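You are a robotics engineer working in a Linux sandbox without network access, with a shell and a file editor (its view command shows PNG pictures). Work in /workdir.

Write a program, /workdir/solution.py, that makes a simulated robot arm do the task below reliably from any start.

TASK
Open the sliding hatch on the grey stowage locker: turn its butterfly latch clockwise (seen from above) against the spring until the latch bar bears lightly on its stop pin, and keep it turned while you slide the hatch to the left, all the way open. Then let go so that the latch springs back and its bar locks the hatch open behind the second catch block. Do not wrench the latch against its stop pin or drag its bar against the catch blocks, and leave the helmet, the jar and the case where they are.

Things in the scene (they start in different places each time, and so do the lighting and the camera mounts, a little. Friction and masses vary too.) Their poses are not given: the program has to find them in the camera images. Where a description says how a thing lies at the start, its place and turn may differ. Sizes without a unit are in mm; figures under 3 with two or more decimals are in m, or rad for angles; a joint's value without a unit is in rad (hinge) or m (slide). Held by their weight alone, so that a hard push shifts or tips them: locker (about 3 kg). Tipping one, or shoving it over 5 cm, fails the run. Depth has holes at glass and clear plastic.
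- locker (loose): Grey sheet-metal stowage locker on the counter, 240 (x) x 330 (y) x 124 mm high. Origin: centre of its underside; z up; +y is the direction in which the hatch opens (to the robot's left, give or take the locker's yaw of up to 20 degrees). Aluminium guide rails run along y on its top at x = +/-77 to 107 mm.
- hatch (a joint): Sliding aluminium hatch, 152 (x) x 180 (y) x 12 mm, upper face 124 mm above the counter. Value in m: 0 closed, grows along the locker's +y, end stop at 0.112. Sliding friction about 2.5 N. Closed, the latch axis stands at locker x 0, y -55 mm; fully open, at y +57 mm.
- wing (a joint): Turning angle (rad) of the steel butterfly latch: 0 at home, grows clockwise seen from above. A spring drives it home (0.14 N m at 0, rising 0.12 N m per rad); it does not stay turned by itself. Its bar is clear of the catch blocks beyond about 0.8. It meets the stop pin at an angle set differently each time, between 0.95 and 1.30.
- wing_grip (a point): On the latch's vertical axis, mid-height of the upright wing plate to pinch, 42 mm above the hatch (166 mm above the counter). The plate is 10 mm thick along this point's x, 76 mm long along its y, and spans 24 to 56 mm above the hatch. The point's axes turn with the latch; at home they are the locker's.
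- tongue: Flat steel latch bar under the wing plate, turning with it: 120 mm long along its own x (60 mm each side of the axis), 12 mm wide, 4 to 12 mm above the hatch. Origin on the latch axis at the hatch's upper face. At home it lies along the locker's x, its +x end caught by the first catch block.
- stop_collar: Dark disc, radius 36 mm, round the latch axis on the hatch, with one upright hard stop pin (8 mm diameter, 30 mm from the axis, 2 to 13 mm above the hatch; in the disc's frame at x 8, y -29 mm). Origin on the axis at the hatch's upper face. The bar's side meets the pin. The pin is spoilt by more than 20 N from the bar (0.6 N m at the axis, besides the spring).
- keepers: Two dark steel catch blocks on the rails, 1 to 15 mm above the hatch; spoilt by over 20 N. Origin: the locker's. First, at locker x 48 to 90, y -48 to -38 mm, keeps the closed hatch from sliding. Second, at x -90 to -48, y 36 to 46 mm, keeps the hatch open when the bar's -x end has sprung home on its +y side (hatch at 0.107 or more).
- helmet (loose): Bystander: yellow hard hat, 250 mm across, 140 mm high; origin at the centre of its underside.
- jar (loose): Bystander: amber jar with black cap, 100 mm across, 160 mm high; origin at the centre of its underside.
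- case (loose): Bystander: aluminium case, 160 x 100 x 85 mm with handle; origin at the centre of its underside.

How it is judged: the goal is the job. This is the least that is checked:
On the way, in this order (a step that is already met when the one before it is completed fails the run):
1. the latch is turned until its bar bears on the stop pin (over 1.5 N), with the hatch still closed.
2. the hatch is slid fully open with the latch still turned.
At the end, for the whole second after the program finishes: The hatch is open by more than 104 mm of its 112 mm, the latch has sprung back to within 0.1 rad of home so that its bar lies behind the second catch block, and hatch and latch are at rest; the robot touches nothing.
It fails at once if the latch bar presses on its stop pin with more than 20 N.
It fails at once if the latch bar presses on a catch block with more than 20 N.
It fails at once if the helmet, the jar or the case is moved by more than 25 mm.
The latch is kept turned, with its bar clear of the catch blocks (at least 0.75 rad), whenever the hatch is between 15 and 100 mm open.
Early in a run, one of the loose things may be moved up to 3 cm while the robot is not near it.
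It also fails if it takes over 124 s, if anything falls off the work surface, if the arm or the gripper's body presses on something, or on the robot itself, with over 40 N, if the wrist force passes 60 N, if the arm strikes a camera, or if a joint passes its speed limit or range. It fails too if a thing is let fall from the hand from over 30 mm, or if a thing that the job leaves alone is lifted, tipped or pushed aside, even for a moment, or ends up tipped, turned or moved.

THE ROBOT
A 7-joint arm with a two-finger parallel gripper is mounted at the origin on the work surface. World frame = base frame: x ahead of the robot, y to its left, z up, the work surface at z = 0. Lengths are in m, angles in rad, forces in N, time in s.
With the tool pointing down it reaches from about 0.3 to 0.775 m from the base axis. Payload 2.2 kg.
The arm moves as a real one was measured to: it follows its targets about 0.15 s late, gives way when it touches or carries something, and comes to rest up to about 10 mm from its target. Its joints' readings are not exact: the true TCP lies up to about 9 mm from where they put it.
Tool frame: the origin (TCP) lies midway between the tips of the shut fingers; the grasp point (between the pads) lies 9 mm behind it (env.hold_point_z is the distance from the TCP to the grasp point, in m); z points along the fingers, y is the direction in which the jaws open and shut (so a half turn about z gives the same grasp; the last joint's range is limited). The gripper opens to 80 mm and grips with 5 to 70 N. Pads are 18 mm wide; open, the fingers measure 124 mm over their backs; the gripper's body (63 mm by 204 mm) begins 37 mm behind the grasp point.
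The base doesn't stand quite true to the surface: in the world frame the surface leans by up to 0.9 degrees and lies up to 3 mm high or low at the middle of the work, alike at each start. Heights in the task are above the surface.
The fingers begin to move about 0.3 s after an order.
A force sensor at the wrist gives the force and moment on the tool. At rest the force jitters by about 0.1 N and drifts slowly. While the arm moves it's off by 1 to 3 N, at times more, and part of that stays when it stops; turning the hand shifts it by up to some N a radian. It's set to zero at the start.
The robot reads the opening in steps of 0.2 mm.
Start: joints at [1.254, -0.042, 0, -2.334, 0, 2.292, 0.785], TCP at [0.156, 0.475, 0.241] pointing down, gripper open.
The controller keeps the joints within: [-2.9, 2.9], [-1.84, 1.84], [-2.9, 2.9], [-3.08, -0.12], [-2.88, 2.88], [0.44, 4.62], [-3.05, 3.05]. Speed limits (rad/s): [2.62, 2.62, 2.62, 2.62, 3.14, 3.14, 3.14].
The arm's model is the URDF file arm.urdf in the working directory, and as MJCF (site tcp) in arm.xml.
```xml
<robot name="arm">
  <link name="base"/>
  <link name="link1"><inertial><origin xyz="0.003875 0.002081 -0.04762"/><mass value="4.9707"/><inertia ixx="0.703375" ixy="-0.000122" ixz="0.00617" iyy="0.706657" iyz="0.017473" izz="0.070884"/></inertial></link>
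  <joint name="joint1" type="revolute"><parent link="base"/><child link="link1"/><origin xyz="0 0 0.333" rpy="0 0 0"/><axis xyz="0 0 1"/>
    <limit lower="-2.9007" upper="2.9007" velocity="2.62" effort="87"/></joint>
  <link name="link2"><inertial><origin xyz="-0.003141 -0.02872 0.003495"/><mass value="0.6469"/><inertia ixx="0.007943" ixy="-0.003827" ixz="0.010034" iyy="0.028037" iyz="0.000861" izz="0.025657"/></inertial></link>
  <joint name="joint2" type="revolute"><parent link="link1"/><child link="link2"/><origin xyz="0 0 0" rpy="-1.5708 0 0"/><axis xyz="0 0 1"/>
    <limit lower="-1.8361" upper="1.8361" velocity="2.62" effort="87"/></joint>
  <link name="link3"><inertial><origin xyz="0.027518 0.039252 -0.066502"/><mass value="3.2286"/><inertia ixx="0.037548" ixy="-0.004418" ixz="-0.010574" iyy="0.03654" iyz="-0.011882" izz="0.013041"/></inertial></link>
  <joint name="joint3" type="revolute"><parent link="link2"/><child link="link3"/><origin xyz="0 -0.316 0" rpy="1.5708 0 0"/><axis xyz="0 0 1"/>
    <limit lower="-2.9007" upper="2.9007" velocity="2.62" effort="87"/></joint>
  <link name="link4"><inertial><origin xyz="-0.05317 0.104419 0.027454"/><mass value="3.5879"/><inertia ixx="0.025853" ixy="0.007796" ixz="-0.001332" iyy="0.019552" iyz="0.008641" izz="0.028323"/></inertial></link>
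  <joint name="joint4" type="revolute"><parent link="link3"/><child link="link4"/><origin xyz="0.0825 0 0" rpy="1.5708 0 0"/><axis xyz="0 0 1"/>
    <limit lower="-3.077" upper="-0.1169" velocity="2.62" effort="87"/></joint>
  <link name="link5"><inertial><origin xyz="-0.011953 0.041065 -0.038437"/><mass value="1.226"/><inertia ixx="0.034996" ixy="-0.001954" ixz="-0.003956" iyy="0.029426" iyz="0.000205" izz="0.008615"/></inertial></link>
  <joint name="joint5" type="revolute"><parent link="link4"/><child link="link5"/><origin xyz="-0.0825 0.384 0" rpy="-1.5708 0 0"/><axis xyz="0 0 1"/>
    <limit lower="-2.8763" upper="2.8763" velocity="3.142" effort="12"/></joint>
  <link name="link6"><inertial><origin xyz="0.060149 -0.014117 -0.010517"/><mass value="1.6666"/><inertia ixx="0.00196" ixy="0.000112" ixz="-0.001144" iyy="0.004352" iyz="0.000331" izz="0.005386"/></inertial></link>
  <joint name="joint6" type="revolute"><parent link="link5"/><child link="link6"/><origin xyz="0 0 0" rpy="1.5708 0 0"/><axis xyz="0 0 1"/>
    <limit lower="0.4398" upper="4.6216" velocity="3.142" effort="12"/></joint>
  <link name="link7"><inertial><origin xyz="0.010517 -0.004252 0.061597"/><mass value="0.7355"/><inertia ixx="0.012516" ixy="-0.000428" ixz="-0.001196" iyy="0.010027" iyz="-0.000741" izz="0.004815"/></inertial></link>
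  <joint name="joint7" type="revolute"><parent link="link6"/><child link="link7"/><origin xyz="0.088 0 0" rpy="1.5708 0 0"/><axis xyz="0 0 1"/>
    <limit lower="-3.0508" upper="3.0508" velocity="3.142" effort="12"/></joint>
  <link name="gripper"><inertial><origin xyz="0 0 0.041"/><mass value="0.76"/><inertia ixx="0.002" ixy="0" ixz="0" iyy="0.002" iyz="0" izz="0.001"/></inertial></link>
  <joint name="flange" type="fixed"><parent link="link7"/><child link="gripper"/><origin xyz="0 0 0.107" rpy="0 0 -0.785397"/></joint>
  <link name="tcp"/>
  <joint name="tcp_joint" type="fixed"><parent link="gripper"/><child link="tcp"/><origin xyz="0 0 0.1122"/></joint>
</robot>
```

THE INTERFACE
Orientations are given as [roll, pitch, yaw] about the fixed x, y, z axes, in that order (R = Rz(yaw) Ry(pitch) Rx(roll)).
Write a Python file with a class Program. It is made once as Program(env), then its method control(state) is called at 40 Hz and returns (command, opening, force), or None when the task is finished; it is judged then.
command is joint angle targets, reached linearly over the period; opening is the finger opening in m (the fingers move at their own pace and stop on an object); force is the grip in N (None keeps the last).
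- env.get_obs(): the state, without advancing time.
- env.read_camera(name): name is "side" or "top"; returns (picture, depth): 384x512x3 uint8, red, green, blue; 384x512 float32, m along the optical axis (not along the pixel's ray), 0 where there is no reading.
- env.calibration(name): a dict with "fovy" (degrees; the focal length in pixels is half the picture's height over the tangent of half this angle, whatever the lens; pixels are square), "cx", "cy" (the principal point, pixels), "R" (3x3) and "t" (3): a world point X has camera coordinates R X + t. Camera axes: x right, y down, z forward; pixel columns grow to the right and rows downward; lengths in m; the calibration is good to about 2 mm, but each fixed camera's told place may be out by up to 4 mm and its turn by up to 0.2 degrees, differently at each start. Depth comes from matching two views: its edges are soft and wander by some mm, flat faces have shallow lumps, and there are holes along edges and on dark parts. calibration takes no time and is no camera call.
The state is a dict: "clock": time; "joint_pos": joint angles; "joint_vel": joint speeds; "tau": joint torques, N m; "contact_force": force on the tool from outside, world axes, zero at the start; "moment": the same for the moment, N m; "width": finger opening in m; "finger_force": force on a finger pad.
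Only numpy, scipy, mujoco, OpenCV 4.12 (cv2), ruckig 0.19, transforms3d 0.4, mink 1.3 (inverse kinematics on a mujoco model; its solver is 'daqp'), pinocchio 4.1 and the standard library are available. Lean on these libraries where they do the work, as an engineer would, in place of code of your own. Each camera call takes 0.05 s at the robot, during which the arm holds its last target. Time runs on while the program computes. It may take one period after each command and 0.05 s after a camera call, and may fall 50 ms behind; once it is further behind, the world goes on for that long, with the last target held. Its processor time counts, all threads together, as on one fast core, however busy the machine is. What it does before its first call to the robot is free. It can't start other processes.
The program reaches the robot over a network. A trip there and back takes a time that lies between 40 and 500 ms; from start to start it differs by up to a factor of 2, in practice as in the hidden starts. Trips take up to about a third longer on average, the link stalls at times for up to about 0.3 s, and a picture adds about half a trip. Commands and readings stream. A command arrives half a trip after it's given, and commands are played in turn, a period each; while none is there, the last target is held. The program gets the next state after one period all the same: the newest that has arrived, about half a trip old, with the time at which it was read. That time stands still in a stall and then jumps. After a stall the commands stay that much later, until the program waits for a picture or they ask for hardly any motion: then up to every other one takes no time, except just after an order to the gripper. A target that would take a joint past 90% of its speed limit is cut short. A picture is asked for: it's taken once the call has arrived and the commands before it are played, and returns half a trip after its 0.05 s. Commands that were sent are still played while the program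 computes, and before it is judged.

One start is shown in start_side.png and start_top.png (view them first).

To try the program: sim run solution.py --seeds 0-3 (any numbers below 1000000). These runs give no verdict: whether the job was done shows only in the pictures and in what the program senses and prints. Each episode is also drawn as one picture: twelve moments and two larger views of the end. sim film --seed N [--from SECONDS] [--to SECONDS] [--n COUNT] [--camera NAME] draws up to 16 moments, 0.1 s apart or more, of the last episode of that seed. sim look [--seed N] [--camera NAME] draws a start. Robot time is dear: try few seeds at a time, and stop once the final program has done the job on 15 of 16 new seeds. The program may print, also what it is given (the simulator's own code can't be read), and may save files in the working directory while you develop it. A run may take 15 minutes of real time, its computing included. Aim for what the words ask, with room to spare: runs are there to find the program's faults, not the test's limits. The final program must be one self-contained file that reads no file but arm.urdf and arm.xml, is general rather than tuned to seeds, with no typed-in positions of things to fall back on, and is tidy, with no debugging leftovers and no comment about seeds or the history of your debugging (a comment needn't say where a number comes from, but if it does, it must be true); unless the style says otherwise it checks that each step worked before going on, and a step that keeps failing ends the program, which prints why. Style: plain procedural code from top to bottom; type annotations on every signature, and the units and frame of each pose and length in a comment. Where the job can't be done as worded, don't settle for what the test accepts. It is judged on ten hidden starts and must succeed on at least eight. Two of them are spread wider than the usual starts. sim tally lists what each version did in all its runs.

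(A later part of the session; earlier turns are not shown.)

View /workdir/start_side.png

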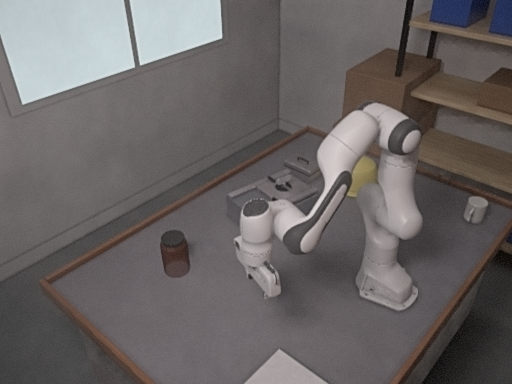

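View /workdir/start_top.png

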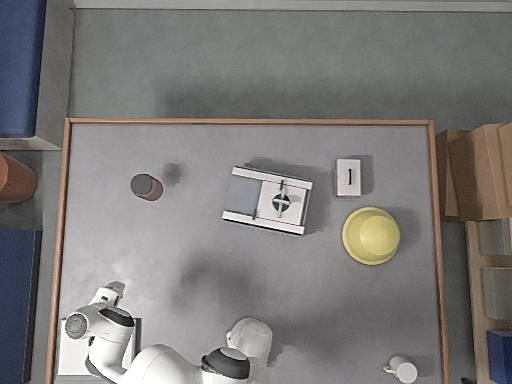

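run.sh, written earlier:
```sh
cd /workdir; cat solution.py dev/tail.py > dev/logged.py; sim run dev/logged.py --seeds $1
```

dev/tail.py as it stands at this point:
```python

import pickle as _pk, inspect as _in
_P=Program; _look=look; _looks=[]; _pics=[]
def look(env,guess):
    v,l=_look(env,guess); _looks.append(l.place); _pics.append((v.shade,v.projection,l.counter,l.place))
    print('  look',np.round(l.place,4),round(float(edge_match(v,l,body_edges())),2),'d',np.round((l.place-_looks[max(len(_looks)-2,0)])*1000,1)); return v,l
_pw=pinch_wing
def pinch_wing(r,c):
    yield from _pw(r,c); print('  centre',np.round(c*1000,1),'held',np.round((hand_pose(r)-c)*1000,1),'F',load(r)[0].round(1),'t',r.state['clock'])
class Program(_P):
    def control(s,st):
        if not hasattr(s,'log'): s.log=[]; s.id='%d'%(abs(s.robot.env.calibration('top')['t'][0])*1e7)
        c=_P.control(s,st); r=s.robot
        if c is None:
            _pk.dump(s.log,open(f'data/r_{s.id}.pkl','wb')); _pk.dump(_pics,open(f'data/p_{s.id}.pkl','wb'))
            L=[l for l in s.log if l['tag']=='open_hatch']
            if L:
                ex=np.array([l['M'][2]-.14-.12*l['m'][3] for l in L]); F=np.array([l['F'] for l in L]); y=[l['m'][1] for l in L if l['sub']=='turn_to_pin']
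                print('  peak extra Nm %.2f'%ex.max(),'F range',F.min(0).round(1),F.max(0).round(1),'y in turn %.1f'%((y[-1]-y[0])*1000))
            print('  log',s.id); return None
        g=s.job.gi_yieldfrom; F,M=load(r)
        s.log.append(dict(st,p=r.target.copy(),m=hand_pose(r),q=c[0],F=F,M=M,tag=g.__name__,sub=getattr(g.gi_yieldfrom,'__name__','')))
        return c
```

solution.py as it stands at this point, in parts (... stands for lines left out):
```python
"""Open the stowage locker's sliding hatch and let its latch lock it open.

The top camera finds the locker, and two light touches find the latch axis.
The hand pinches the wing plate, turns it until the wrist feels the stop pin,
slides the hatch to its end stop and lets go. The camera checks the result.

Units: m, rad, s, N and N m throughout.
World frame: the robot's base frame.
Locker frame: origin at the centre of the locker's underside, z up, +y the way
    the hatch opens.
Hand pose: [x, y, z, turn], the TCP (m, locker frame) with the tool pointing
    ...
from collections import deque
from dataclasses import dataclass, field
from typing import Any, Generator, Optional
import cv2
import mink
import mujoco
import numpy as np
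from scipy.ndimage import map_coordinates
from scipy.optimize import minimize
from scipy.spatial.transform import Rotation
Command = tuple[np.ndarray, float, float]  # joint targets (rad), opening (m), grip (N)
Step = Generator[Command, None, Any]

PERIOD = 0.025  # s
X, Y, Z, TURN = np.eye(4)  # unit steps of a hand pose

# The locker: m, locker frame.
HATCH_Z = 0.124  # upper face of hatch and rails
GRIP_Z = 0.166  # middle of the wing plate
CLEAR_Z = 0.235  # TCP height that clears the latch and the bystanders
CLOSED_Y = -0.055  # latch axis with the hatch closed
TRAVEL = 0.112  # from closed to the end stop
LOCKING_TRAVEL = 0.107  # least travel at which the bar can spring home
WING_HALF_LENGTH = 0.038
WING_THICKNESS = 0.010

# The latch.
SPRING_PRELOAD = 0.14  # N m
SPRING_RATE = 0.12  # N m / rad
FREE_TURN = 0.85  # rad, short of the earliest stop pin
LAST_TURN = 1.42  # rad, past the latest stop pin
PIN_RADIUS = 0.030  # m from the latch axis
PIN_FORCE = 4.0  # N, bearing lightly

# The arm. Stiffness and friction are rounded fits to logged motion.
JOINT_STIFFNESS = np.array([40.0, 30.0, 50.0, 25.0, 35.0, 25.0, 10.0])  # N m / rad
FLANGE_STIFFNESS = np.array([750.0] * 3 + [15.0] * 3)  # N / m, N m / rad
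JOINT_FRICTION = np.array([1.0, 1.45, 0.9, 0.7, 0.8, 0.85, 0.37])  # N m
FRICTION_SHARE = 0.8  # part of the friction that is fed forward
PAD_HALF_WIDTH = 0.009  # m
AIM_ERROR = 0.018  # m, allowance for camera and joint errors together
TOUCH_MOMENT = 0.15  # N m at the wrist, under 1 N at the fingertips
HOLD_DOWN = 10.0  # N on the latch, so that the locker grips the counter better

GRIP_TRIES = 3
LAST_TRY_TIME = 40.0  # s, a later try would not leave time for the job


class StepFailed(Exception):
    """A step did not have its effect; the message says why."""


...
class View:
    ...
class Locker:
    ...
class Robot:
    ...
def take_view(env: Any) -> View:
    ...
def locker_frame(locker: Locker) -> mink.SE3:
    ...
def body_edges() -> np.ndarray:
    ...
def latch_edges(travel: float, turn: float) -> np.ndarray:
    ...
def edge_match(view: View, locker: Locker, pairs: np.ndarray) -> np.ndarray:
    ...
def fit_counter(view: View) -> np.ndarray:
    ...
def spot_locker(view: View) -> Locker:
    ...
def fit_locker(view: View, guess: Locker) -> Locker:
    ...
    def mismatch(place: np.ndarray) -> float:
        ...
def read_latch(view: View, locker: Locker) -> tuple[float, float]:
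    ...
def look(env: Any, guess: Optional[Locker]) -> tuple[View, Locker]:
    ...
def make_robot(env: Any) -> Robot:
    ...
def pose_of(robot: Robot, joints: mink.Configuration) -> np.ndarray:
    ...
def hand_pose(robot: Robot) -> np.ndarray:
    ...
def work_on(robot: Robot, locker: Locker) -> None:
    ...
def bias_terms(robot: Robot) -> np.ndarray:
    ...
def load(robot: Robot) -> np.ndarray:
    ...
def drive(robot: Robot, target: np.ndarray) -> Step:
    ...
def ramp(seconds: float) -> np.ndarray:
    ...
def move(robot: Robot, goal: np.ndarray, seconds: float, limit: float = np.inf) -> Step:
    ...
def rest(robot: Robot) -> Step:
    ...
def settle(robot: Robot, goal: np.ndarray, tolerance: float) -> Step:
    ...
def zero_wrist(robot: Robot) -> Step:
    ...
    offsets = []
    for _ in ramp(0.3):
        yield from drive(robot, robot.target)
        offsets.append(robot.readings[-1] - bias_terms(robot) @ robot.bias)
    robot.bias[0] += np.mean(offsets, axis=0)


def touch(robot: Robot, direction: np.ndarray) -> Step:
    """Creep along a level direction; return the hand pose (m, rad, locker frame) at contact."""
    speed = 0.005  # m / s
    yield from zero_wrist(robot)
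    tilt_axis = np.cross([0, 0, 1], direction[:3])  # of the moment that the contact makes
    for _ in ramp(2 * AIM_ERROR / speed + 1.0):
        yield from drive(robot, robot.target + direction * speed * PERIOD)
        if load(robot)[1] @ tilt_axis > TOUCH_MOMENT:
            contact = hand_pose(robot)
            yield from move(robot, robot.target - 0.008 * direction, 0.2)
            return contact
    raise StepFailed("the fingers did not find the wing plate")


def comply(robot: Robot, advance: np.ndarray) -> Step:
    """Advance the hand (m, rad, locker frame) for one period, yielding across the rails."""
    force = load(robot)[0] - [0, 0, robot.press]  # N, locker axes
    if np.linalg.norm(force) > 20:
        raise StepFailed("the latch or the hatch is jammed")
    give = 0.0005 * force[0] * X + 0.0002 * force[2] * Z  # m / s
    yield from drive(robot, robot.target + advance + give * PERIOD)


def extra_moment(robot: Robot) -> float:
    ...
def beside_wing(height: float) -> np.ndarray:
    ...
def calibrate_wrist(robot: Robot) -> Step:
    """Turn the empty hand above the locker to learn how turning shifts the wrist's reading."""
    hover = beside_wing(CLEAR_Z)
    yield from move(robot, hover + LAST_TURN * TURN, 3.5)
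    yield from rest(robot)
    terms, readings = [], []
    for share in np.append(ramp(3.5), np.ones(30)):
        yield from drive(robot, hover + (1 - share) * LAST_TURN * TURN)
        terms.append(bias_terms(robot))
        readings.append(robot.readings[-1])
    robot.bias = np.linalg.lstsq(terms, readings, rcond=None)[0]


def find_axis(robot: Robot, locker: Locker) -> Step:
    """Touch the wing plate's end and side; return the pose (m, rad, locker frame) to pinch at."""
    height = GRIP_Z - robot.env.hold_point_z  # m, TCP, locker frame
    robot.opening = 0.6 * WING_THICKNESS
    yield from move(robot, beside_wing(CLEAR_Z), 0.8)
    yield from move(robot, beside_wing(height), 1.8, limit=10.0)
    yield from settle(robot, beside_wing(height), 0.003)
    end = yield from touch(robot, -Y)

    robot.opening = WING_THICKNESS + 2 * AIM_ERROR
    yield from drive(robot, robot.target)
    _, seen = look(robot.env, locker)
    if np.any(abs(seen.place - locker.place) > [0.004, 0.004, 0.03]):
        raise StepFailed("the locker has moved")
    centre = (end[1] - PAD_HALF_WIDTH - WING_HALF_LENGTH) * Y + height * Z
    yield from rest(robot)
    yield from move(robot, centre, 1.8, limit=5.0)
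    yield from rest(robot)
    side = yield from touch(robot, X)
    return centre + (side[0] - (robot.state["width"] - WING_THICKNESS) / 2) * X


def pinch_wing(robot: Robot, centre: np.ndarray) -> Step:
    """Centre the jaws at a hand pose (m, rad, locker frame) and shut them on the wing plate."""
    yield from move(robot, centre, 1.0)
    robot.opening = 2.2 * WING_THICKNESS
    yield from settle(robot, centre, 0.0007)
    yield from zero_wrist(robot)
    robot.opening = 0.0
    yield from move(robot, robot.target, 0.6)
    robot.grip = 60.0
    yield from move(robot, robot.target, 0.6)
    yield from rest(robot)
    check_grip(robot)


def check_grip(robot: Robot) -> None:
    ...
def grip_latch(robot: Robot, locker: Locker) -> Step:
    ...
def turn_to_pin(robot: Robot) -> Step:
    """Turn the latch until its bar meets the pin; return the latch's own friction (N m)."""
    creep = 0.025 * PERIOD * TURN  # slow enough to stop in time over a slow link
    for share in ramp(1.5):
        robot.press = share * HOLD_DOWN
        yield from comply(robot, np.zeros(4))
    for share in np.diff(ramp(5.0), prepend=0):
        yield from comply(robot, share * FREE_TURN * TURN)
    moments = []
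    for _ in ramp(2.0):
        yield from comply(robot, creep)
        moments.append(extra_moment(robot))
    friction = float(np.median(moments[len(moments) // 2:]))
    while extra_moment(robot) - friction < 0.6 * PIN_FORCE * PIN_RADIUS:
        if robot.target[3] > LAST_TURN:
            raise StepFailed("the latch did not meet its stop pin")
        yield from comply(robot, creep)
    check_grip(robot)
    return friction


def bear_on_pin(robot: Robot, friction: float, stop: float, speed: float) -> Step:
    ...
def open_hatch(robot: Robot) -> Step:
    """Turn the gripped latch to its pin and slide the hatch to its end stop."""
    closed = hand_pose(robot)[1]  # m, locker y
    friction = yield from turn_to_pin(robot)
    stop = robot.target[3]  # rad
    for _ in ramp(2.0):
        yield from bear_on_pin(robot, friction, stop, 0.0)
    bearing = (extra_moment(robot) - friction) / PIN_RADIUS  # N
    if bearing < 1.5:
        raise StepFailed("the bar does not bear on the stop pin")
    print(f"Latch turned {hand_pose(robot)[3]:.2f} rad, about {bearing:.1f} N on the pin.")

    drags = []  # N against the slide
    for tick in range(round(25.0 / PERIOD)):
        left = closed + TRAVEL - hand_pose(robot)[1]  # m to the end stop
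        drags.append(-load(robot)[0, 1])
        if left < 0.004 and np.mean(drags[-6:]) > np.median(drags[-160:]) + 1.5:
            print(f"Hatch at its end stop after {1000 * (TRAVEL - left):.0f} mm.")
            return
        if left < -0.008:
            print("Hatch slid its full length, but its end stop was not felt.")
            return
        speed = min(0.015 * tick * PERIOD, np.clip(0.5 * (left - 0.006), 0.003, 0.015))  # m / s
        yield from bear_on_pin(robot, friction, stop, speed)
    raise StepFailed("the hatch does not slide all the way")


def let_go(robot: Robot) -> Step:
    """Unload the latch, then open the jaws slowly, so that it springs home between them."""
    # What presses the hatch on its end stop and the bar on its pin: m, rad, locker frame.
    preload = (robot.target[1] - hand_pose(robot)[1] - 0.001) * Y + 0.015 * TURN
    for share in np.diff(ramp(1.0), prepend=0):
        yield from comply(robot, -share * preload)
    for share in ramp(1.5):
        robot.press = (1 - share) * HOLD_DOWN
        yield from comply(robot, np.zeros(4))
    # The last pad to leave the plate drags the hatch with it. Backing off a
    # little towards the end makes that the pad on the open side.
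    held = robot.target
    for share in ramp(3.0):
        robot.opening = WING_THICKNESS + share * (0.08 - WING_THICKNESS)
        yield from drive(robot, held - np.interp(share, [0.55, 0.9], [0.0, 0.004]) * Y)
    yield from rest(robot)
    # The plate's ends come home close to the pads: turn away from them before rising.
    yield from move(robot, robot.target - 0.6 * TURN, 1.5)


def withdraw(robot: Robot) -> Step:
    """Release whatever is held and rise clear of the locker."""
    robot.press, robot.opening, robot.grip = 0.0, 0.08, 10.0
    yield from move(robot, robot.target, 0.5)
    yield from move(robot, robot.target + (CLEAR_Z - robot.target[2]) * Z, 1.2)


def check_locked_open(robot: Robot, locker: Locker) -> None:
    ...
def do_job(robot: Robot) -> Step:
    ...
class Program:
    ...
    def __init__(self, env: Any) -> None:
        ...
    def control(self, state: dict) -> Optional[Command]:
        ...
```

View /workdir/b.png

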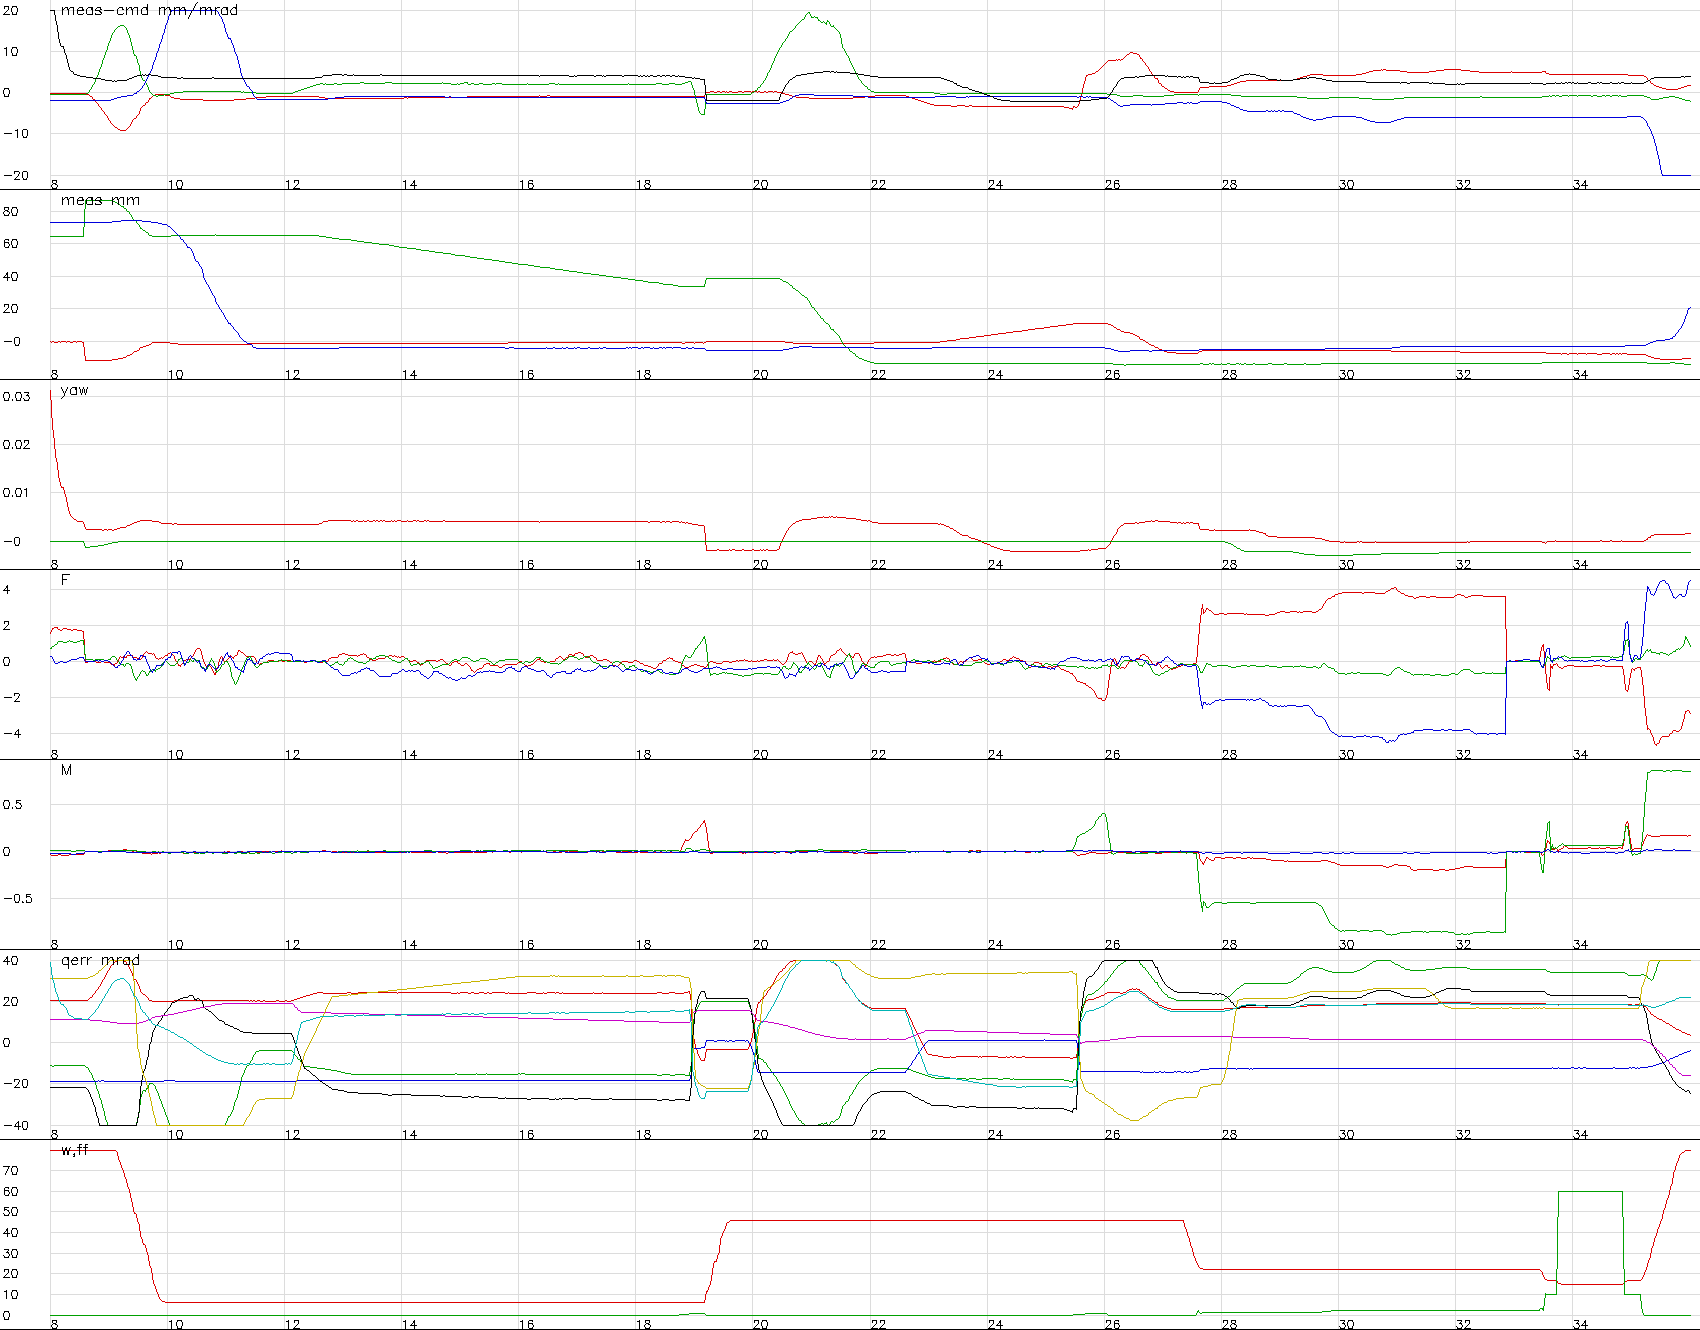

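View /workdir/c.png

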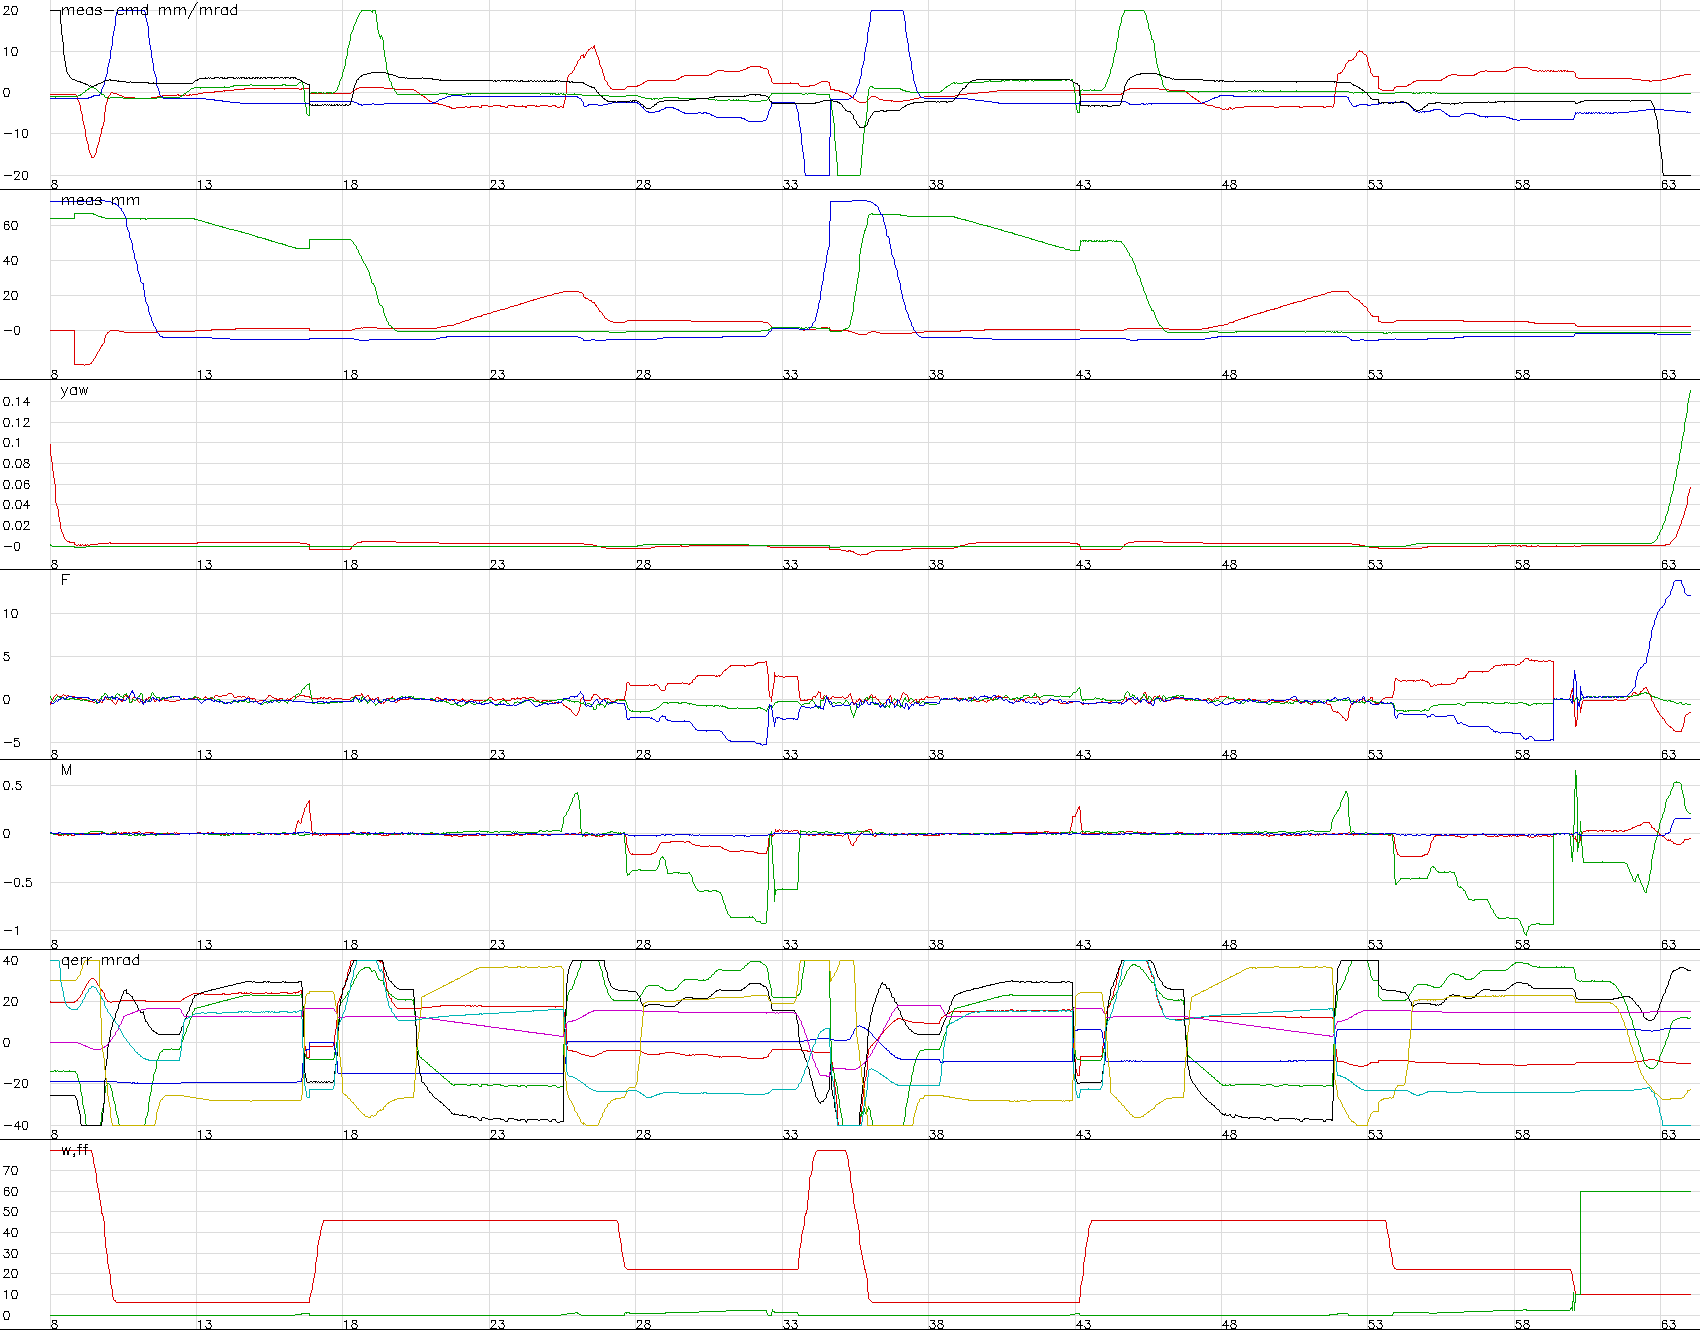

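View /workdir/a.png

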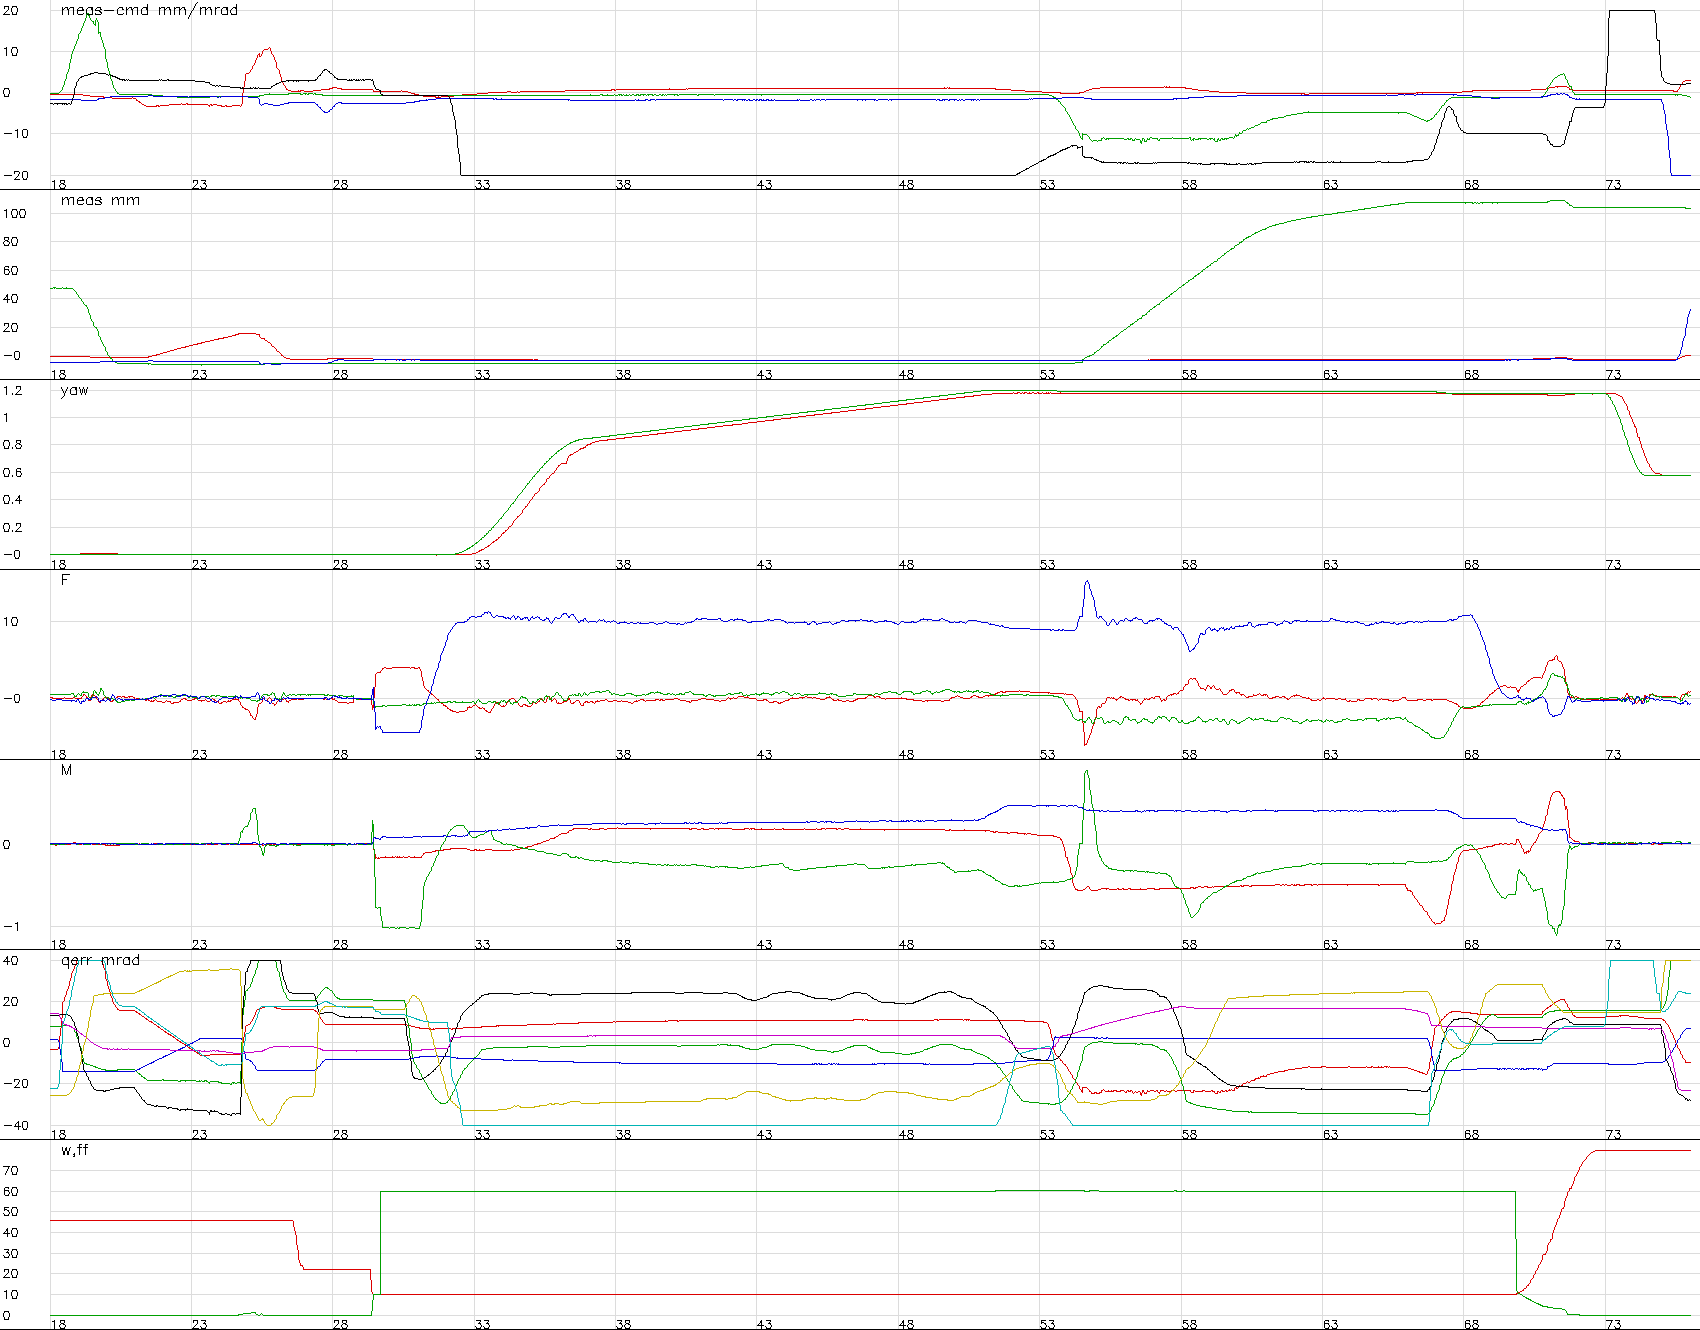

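```bash
cd /workdir; python - <<'E'
s=open('solution.py').read()
def rep(a,b):
    global s
    assert s.count(a)==1,a
    s=s.replace(a,b)
def swap(a,b,new):
    global s
    s=s[:s.index(a)]+new+'\n\n'+s[s.index(b):]
rep('''and two light touches find the latch axis.
The hand pinches the wing plate, turns it until the wrist feels the stop pin,
slides the hatch to its end stop and lets go. The camera checks the result.''','''and three light touches find the wing plate.
The hand pinches the plate, turns it until the wrist feels the stop pin, slides
the hatch to its end stop, eases the latch back and lets it spring home. The
camera checks the result.''')
rep('GRIP_Z = 0.166  # middle of the wing plate\n','GRIP_Z = 0.166  # where to pinch the wing plate\nWING_TOP_Z = 0.180\n')
rep('PIN_RADIUS =','RELEASE_TURN = 0.25  # rad, from where the latch springs home by itself\nPIN_RADIUS =')
rep('HOLD_DOWN = 10','TOUCH_FORCE = 2.0  # N, for a touch from above\nHOLD_DOWN = 10')
rep('LAST_TRY_TIME = 40.0','LAST_TRY_TIME = 43.0')
swap('def touch','def comply','''def touch(robot: Robot, direction: np.ndarray) -> Step:
    """Creep sideways or down; return the hand pose (m, rad, locker frame) at contact."""
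    speed = 0.006  # m / s
    yield from zero_wrist(robot)
    # A sideways contact shows more clearly in the moment than in the force.
    tilt_axis = np.cross([0, 0, 1], direction[:3])
    for _ in ramp(2 * AIM_ERROR / speed + 1.5):
        yield from drive(robot, robot.target + direction * speed * PERIOD)
        force, moment = load(robot)
        if moment @ tilt_axis > TOUCH_MOMENT or -force[2] * direction[2] > TOUCH_FORCE:
            contact = hand_pose(robot)
            yield from move(robot, robot.target - 0.012 * direction, 0.3)
            return contact
    raise StepFailed("the fingers did not find the wing plate")
''')
swap('def find_axis','def pinch_wing','''def find_axis(robot: Robot, locker: Locker) -> Step:
    """Touch the plate's top, end and side; return the pose (m, rad, locker frame) to pinch at."""
    # Nearly shut and set aslant, the fingertips span the plate despite the aim's error.
    robot.opening = 0.6 * WING_THICKNESS
    above = (CLOSED_Y + WING_HALF_LENGTH / 2) * Y + (WING_TOP_Z + AIM_ERROR) * Z + 0.6 * TURN
    yield from move(robot, above, 1.5, limit=10.0)
    yield from rest(robot)
    top = yield from touch(robot, -Z)
    height = top[2] - WING_TOP_Z + GRIP_Z - robot.env.hold_point_z  # m, TCP, locker frame

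    yield from move(robot, beside_wing(top[2] + 0.012), 1.2, limit=10.0)
    yield from move(robot, beside_wing(height), 1.2, limit=10.0)
    yield from rest(robot)
    end = yield from touch(robot, -Y)
    centre = (end[1] - PAD_HALF_WIDTH - WING_HALF_LENGTH) * Y + height * Z

    robot.opening = WING_THICKNESS + 2 * AIM_ERROR
    yield from drive(robot, robot.target)
    _, seen = look(robot.env, locker)
    if np.any(abs(seen.place - locker.place) > [0.005, 0.005, 0.03]):  # m, m, rad
        raise StepFailed("the locker has moved")
    yield from rest(robot)
    yield from move(robot, centre, 1.5, limit=6.0)
    yield from rest(robot)
    side = yield from touch(robot, X)
    return centre + (side[0] - (robot.state["width"] - WING_THICKNESS) / 2) * X
''')
swap('def let_go','def withdraw','''def let_go(robot: Robot) -> Step:
    """Ease the latch back with the hatch held on its end stop, then let it spring home.

    Released at full turn, the plate would scrape along the opening pads and
    drag the hatch back until the bar rubs on the catch block.
    """
    preload = 0.003  # m that the target stays beyond the end stop
    easing = (hand_pose(robot)[1] + preload - robot.target[1]) * Y
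    easing += (RELEASE_TURN - robot.target[3]) * TURN
    for share in np.diff(ramp(4.0), prepend=0):
        yield from comply(robot, share * easing)
    for share in ramp(1.5):
        robot.press = (1 - share) * HOLD_DOWN
        yield from comply(robot, 0.0005 * PERIOD * Y)
    for share in ramp(1.5):
        robot.opening = WING_THICKNESS + share * 0.03
        yield from drive(robot, robot.target)
    yield from rest(robot)
    if robot.state["width"] < robot.opening - 0.005:
        raise StepFailed("the jaws did not open")
''')
rep('creep = 0.025 *','creep = 0.03 *')
rep('FREE_TURN = 0.85','FREE_TURN = 0.84')
rep('min(0.015 * tick','min(0.006 * tick')
rep('np.append(ramp(3.5), np.ones(30))','np.append(ramp(3.0), np.ones(20))')
open('solution.py','w').write(s)
t=open('dev/tail.py').read()
t=t.replace("            print('  log'","""            L=[l for l in s.log if l['tag']=='let_go']
            if L: F=np.array([l['F'] for l in L]); print('  release F',F.min(0).round(1),F.max(0).round(1))
            print('  log'""")
open('dev/tail.py','w').write(t)
E
sh dev/run.sh 1-2;  sh dev/run.sh 4-5
```

```text
seed 1: ran (83.08 s, 0.79 s of it while the program computed)
  peaks (forces smoothed over 0.04 s; joint_speed as a share of its limit): {'wrist_N': 12.9, 'joint_speed': 0.23}
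  printed:
      look [0.5    0.0949 0.7103] 0.74 d [0. 0. 0.]
      look [0.5229 0.085  0.7102] 0.72 d [22.9 -9.9 -0.1]
      look [0.5237 0.0848 0.7103] 0.69 d [ 0.8 -0.2  0.1]
      centre [ -3.  -68.3 166.4   0. ] held [-0.1 -0.3 -0.1 -2.7] F [ 3.  -1.8 -3.3] t 35.85
    Latch turned 1.08 rad, about 7.5 N on the pin.
    Hatch at its end stop after 113 mm.
      look [0.5216 0.0867 0.7122] 0.61 d [-2.1  1.8  2. ]
    Done: the hatch is open 109.5 mm and the latch is at -0.02 rad.
      peak extra Nm 0.23 F range [-2.3 -4.7 -3.3] [ 3.   0.9 12.8] y in turn 0.3
      release F [-0.4 -7.  -1.1] [ 1.7 -0.1 10.2]
      log 159093
seed 2: ran (86.62 s, 0.58 s of it while the program computed)
  peaks (forces smoothed over 0.04 s; joint_speed as a share of its limit): {'wrist_N': 11.56, 'joint_speed': 0.23}
  printed:
      look [0.5418 0.054  0.1067] 0.73 d [0. 0. 0.]
      look [0.5564 0.0649 0.1084] 0.71 d [14.6 10.9  1.7]
      look [0.5564 0.0643 0.1063] 0.71 d [ 0.1 -0.7 -2.1]
      centre [ -2.6 -60.  161.6   0. ] held [-0.1 -0.1 -0.1 -3.6] F [ 3.8 -0.4 -4.1] t 36.1333
    Latch turned 1.18 rad, about 7.0 N on the pin.
    Hatch at its end stop after 113 mm.
      look [0.5565 0.0643 0.1111] 0.65 d [0.1 0.1 4.8]
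    Done: the hatch is open 112.0 mm and the latch is at 0.04 rad.
      peak extra Nm 0.23 F range [-1.6 -4.1 -4.2] [ 3.9  1.9 11.3] y in turn 0.1
      release F [-1.  -5.2 -2.7] [ 3.7  0.5 11.8]
      log 509203
seed 1 drawn, picture: /workdir/pics/film_14_1.png
seed 2 drawn, picture: /workdir/pics/film_14_2.png
2 run
seed 4: ran (86.95 s, 0.83 s of it while the program computed)
  peaks (forces smoothed over 0.04 s; joint_speed as a share of its limit): {'wrist_N': 12.46, 'joint_speed': 0.26}
  printed:
      look [ 0.5897 -0.0015 -0.2979] 0.7 d [0. 0. 0.]
      look [ 0.6076 -0.01   -0.2998] 0.69 d [17.9 -8.5 -1.9]
      look [ 0.608  -0.0093 -0.2991] 0.58 d [0.4 0.7 0.6]
      centre [  7.3 -55.5 164.6   0. ] held [-0.   0.2 -0.1 -0.4] F [ 3.7 -0.3 -3.9] t 36.4333
    Latch turned 1.19 rad, about 7.7 N on the pin.
    Hatch at its end stop after 112 mm.
      look [ 0.6081 -0.0086 -0.2982] 0.63 d [0.1 0.7 0.9]
    Done: the hatch is open 111.0 mm and the latch is at 0.00 rad.
      peak extra Nm 0.25 F range [-1.9 -4.1 -3.9] [ 3.7 -0.2 11.5] y in turn -0.2
      release F [-2.6 -5.5 -4.7] [ 5.   1.1 12.3]
      log 298934
seed 5: ran (81.78 s, 0.73 s of it while the program computed)
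  peaks (forces smoothed over 0.04 s; joint_speed as a share of its limit): {'wrist_N': 12.39, 'joint_speed': 0.23}
  printed:
      look [ 0.5266  0.152  -0.3259] 0.82 d [0. 0. 0.]
      look [ 0.5011  0.1638 -0.326 ] 0.77 d [-25.6  11.8  -0.2]
      look [ 0.501   0.1639 -0.3258] 0.7 d [-0.   0.   0.2]
      centre [  4.6 -55.7 159.3   0. ] held [ 0.   0.5 -0.2 -1.6] F [ 3.3  0.4 -4.5] t 37.8
    Latch turned 0.99 rad, about 6.7 N on the pin.
    Hatch at its end stop after 112 mm.
      look [ 0.5014  0.1644 -0.3227] 0.72 d [0.3 0.6 3.1]
    Done: the hatch is open 111.5 mm and the latch is at 0.02 rad.
      peak extra Nm 0.21 F range [-1.7 -3.8 -4.6] [ 3.3  1.  12.5] y in turn -0.3
      release F [-2.6 -6.  -5.3] [ 4.2  2.6 12.3]
      log 305188
seed 4 drawn, picture: /workdir/pics/film_16_4.png
seed 5 drawn, picture: /workdir/pics/film_16_5.png
2 run
```

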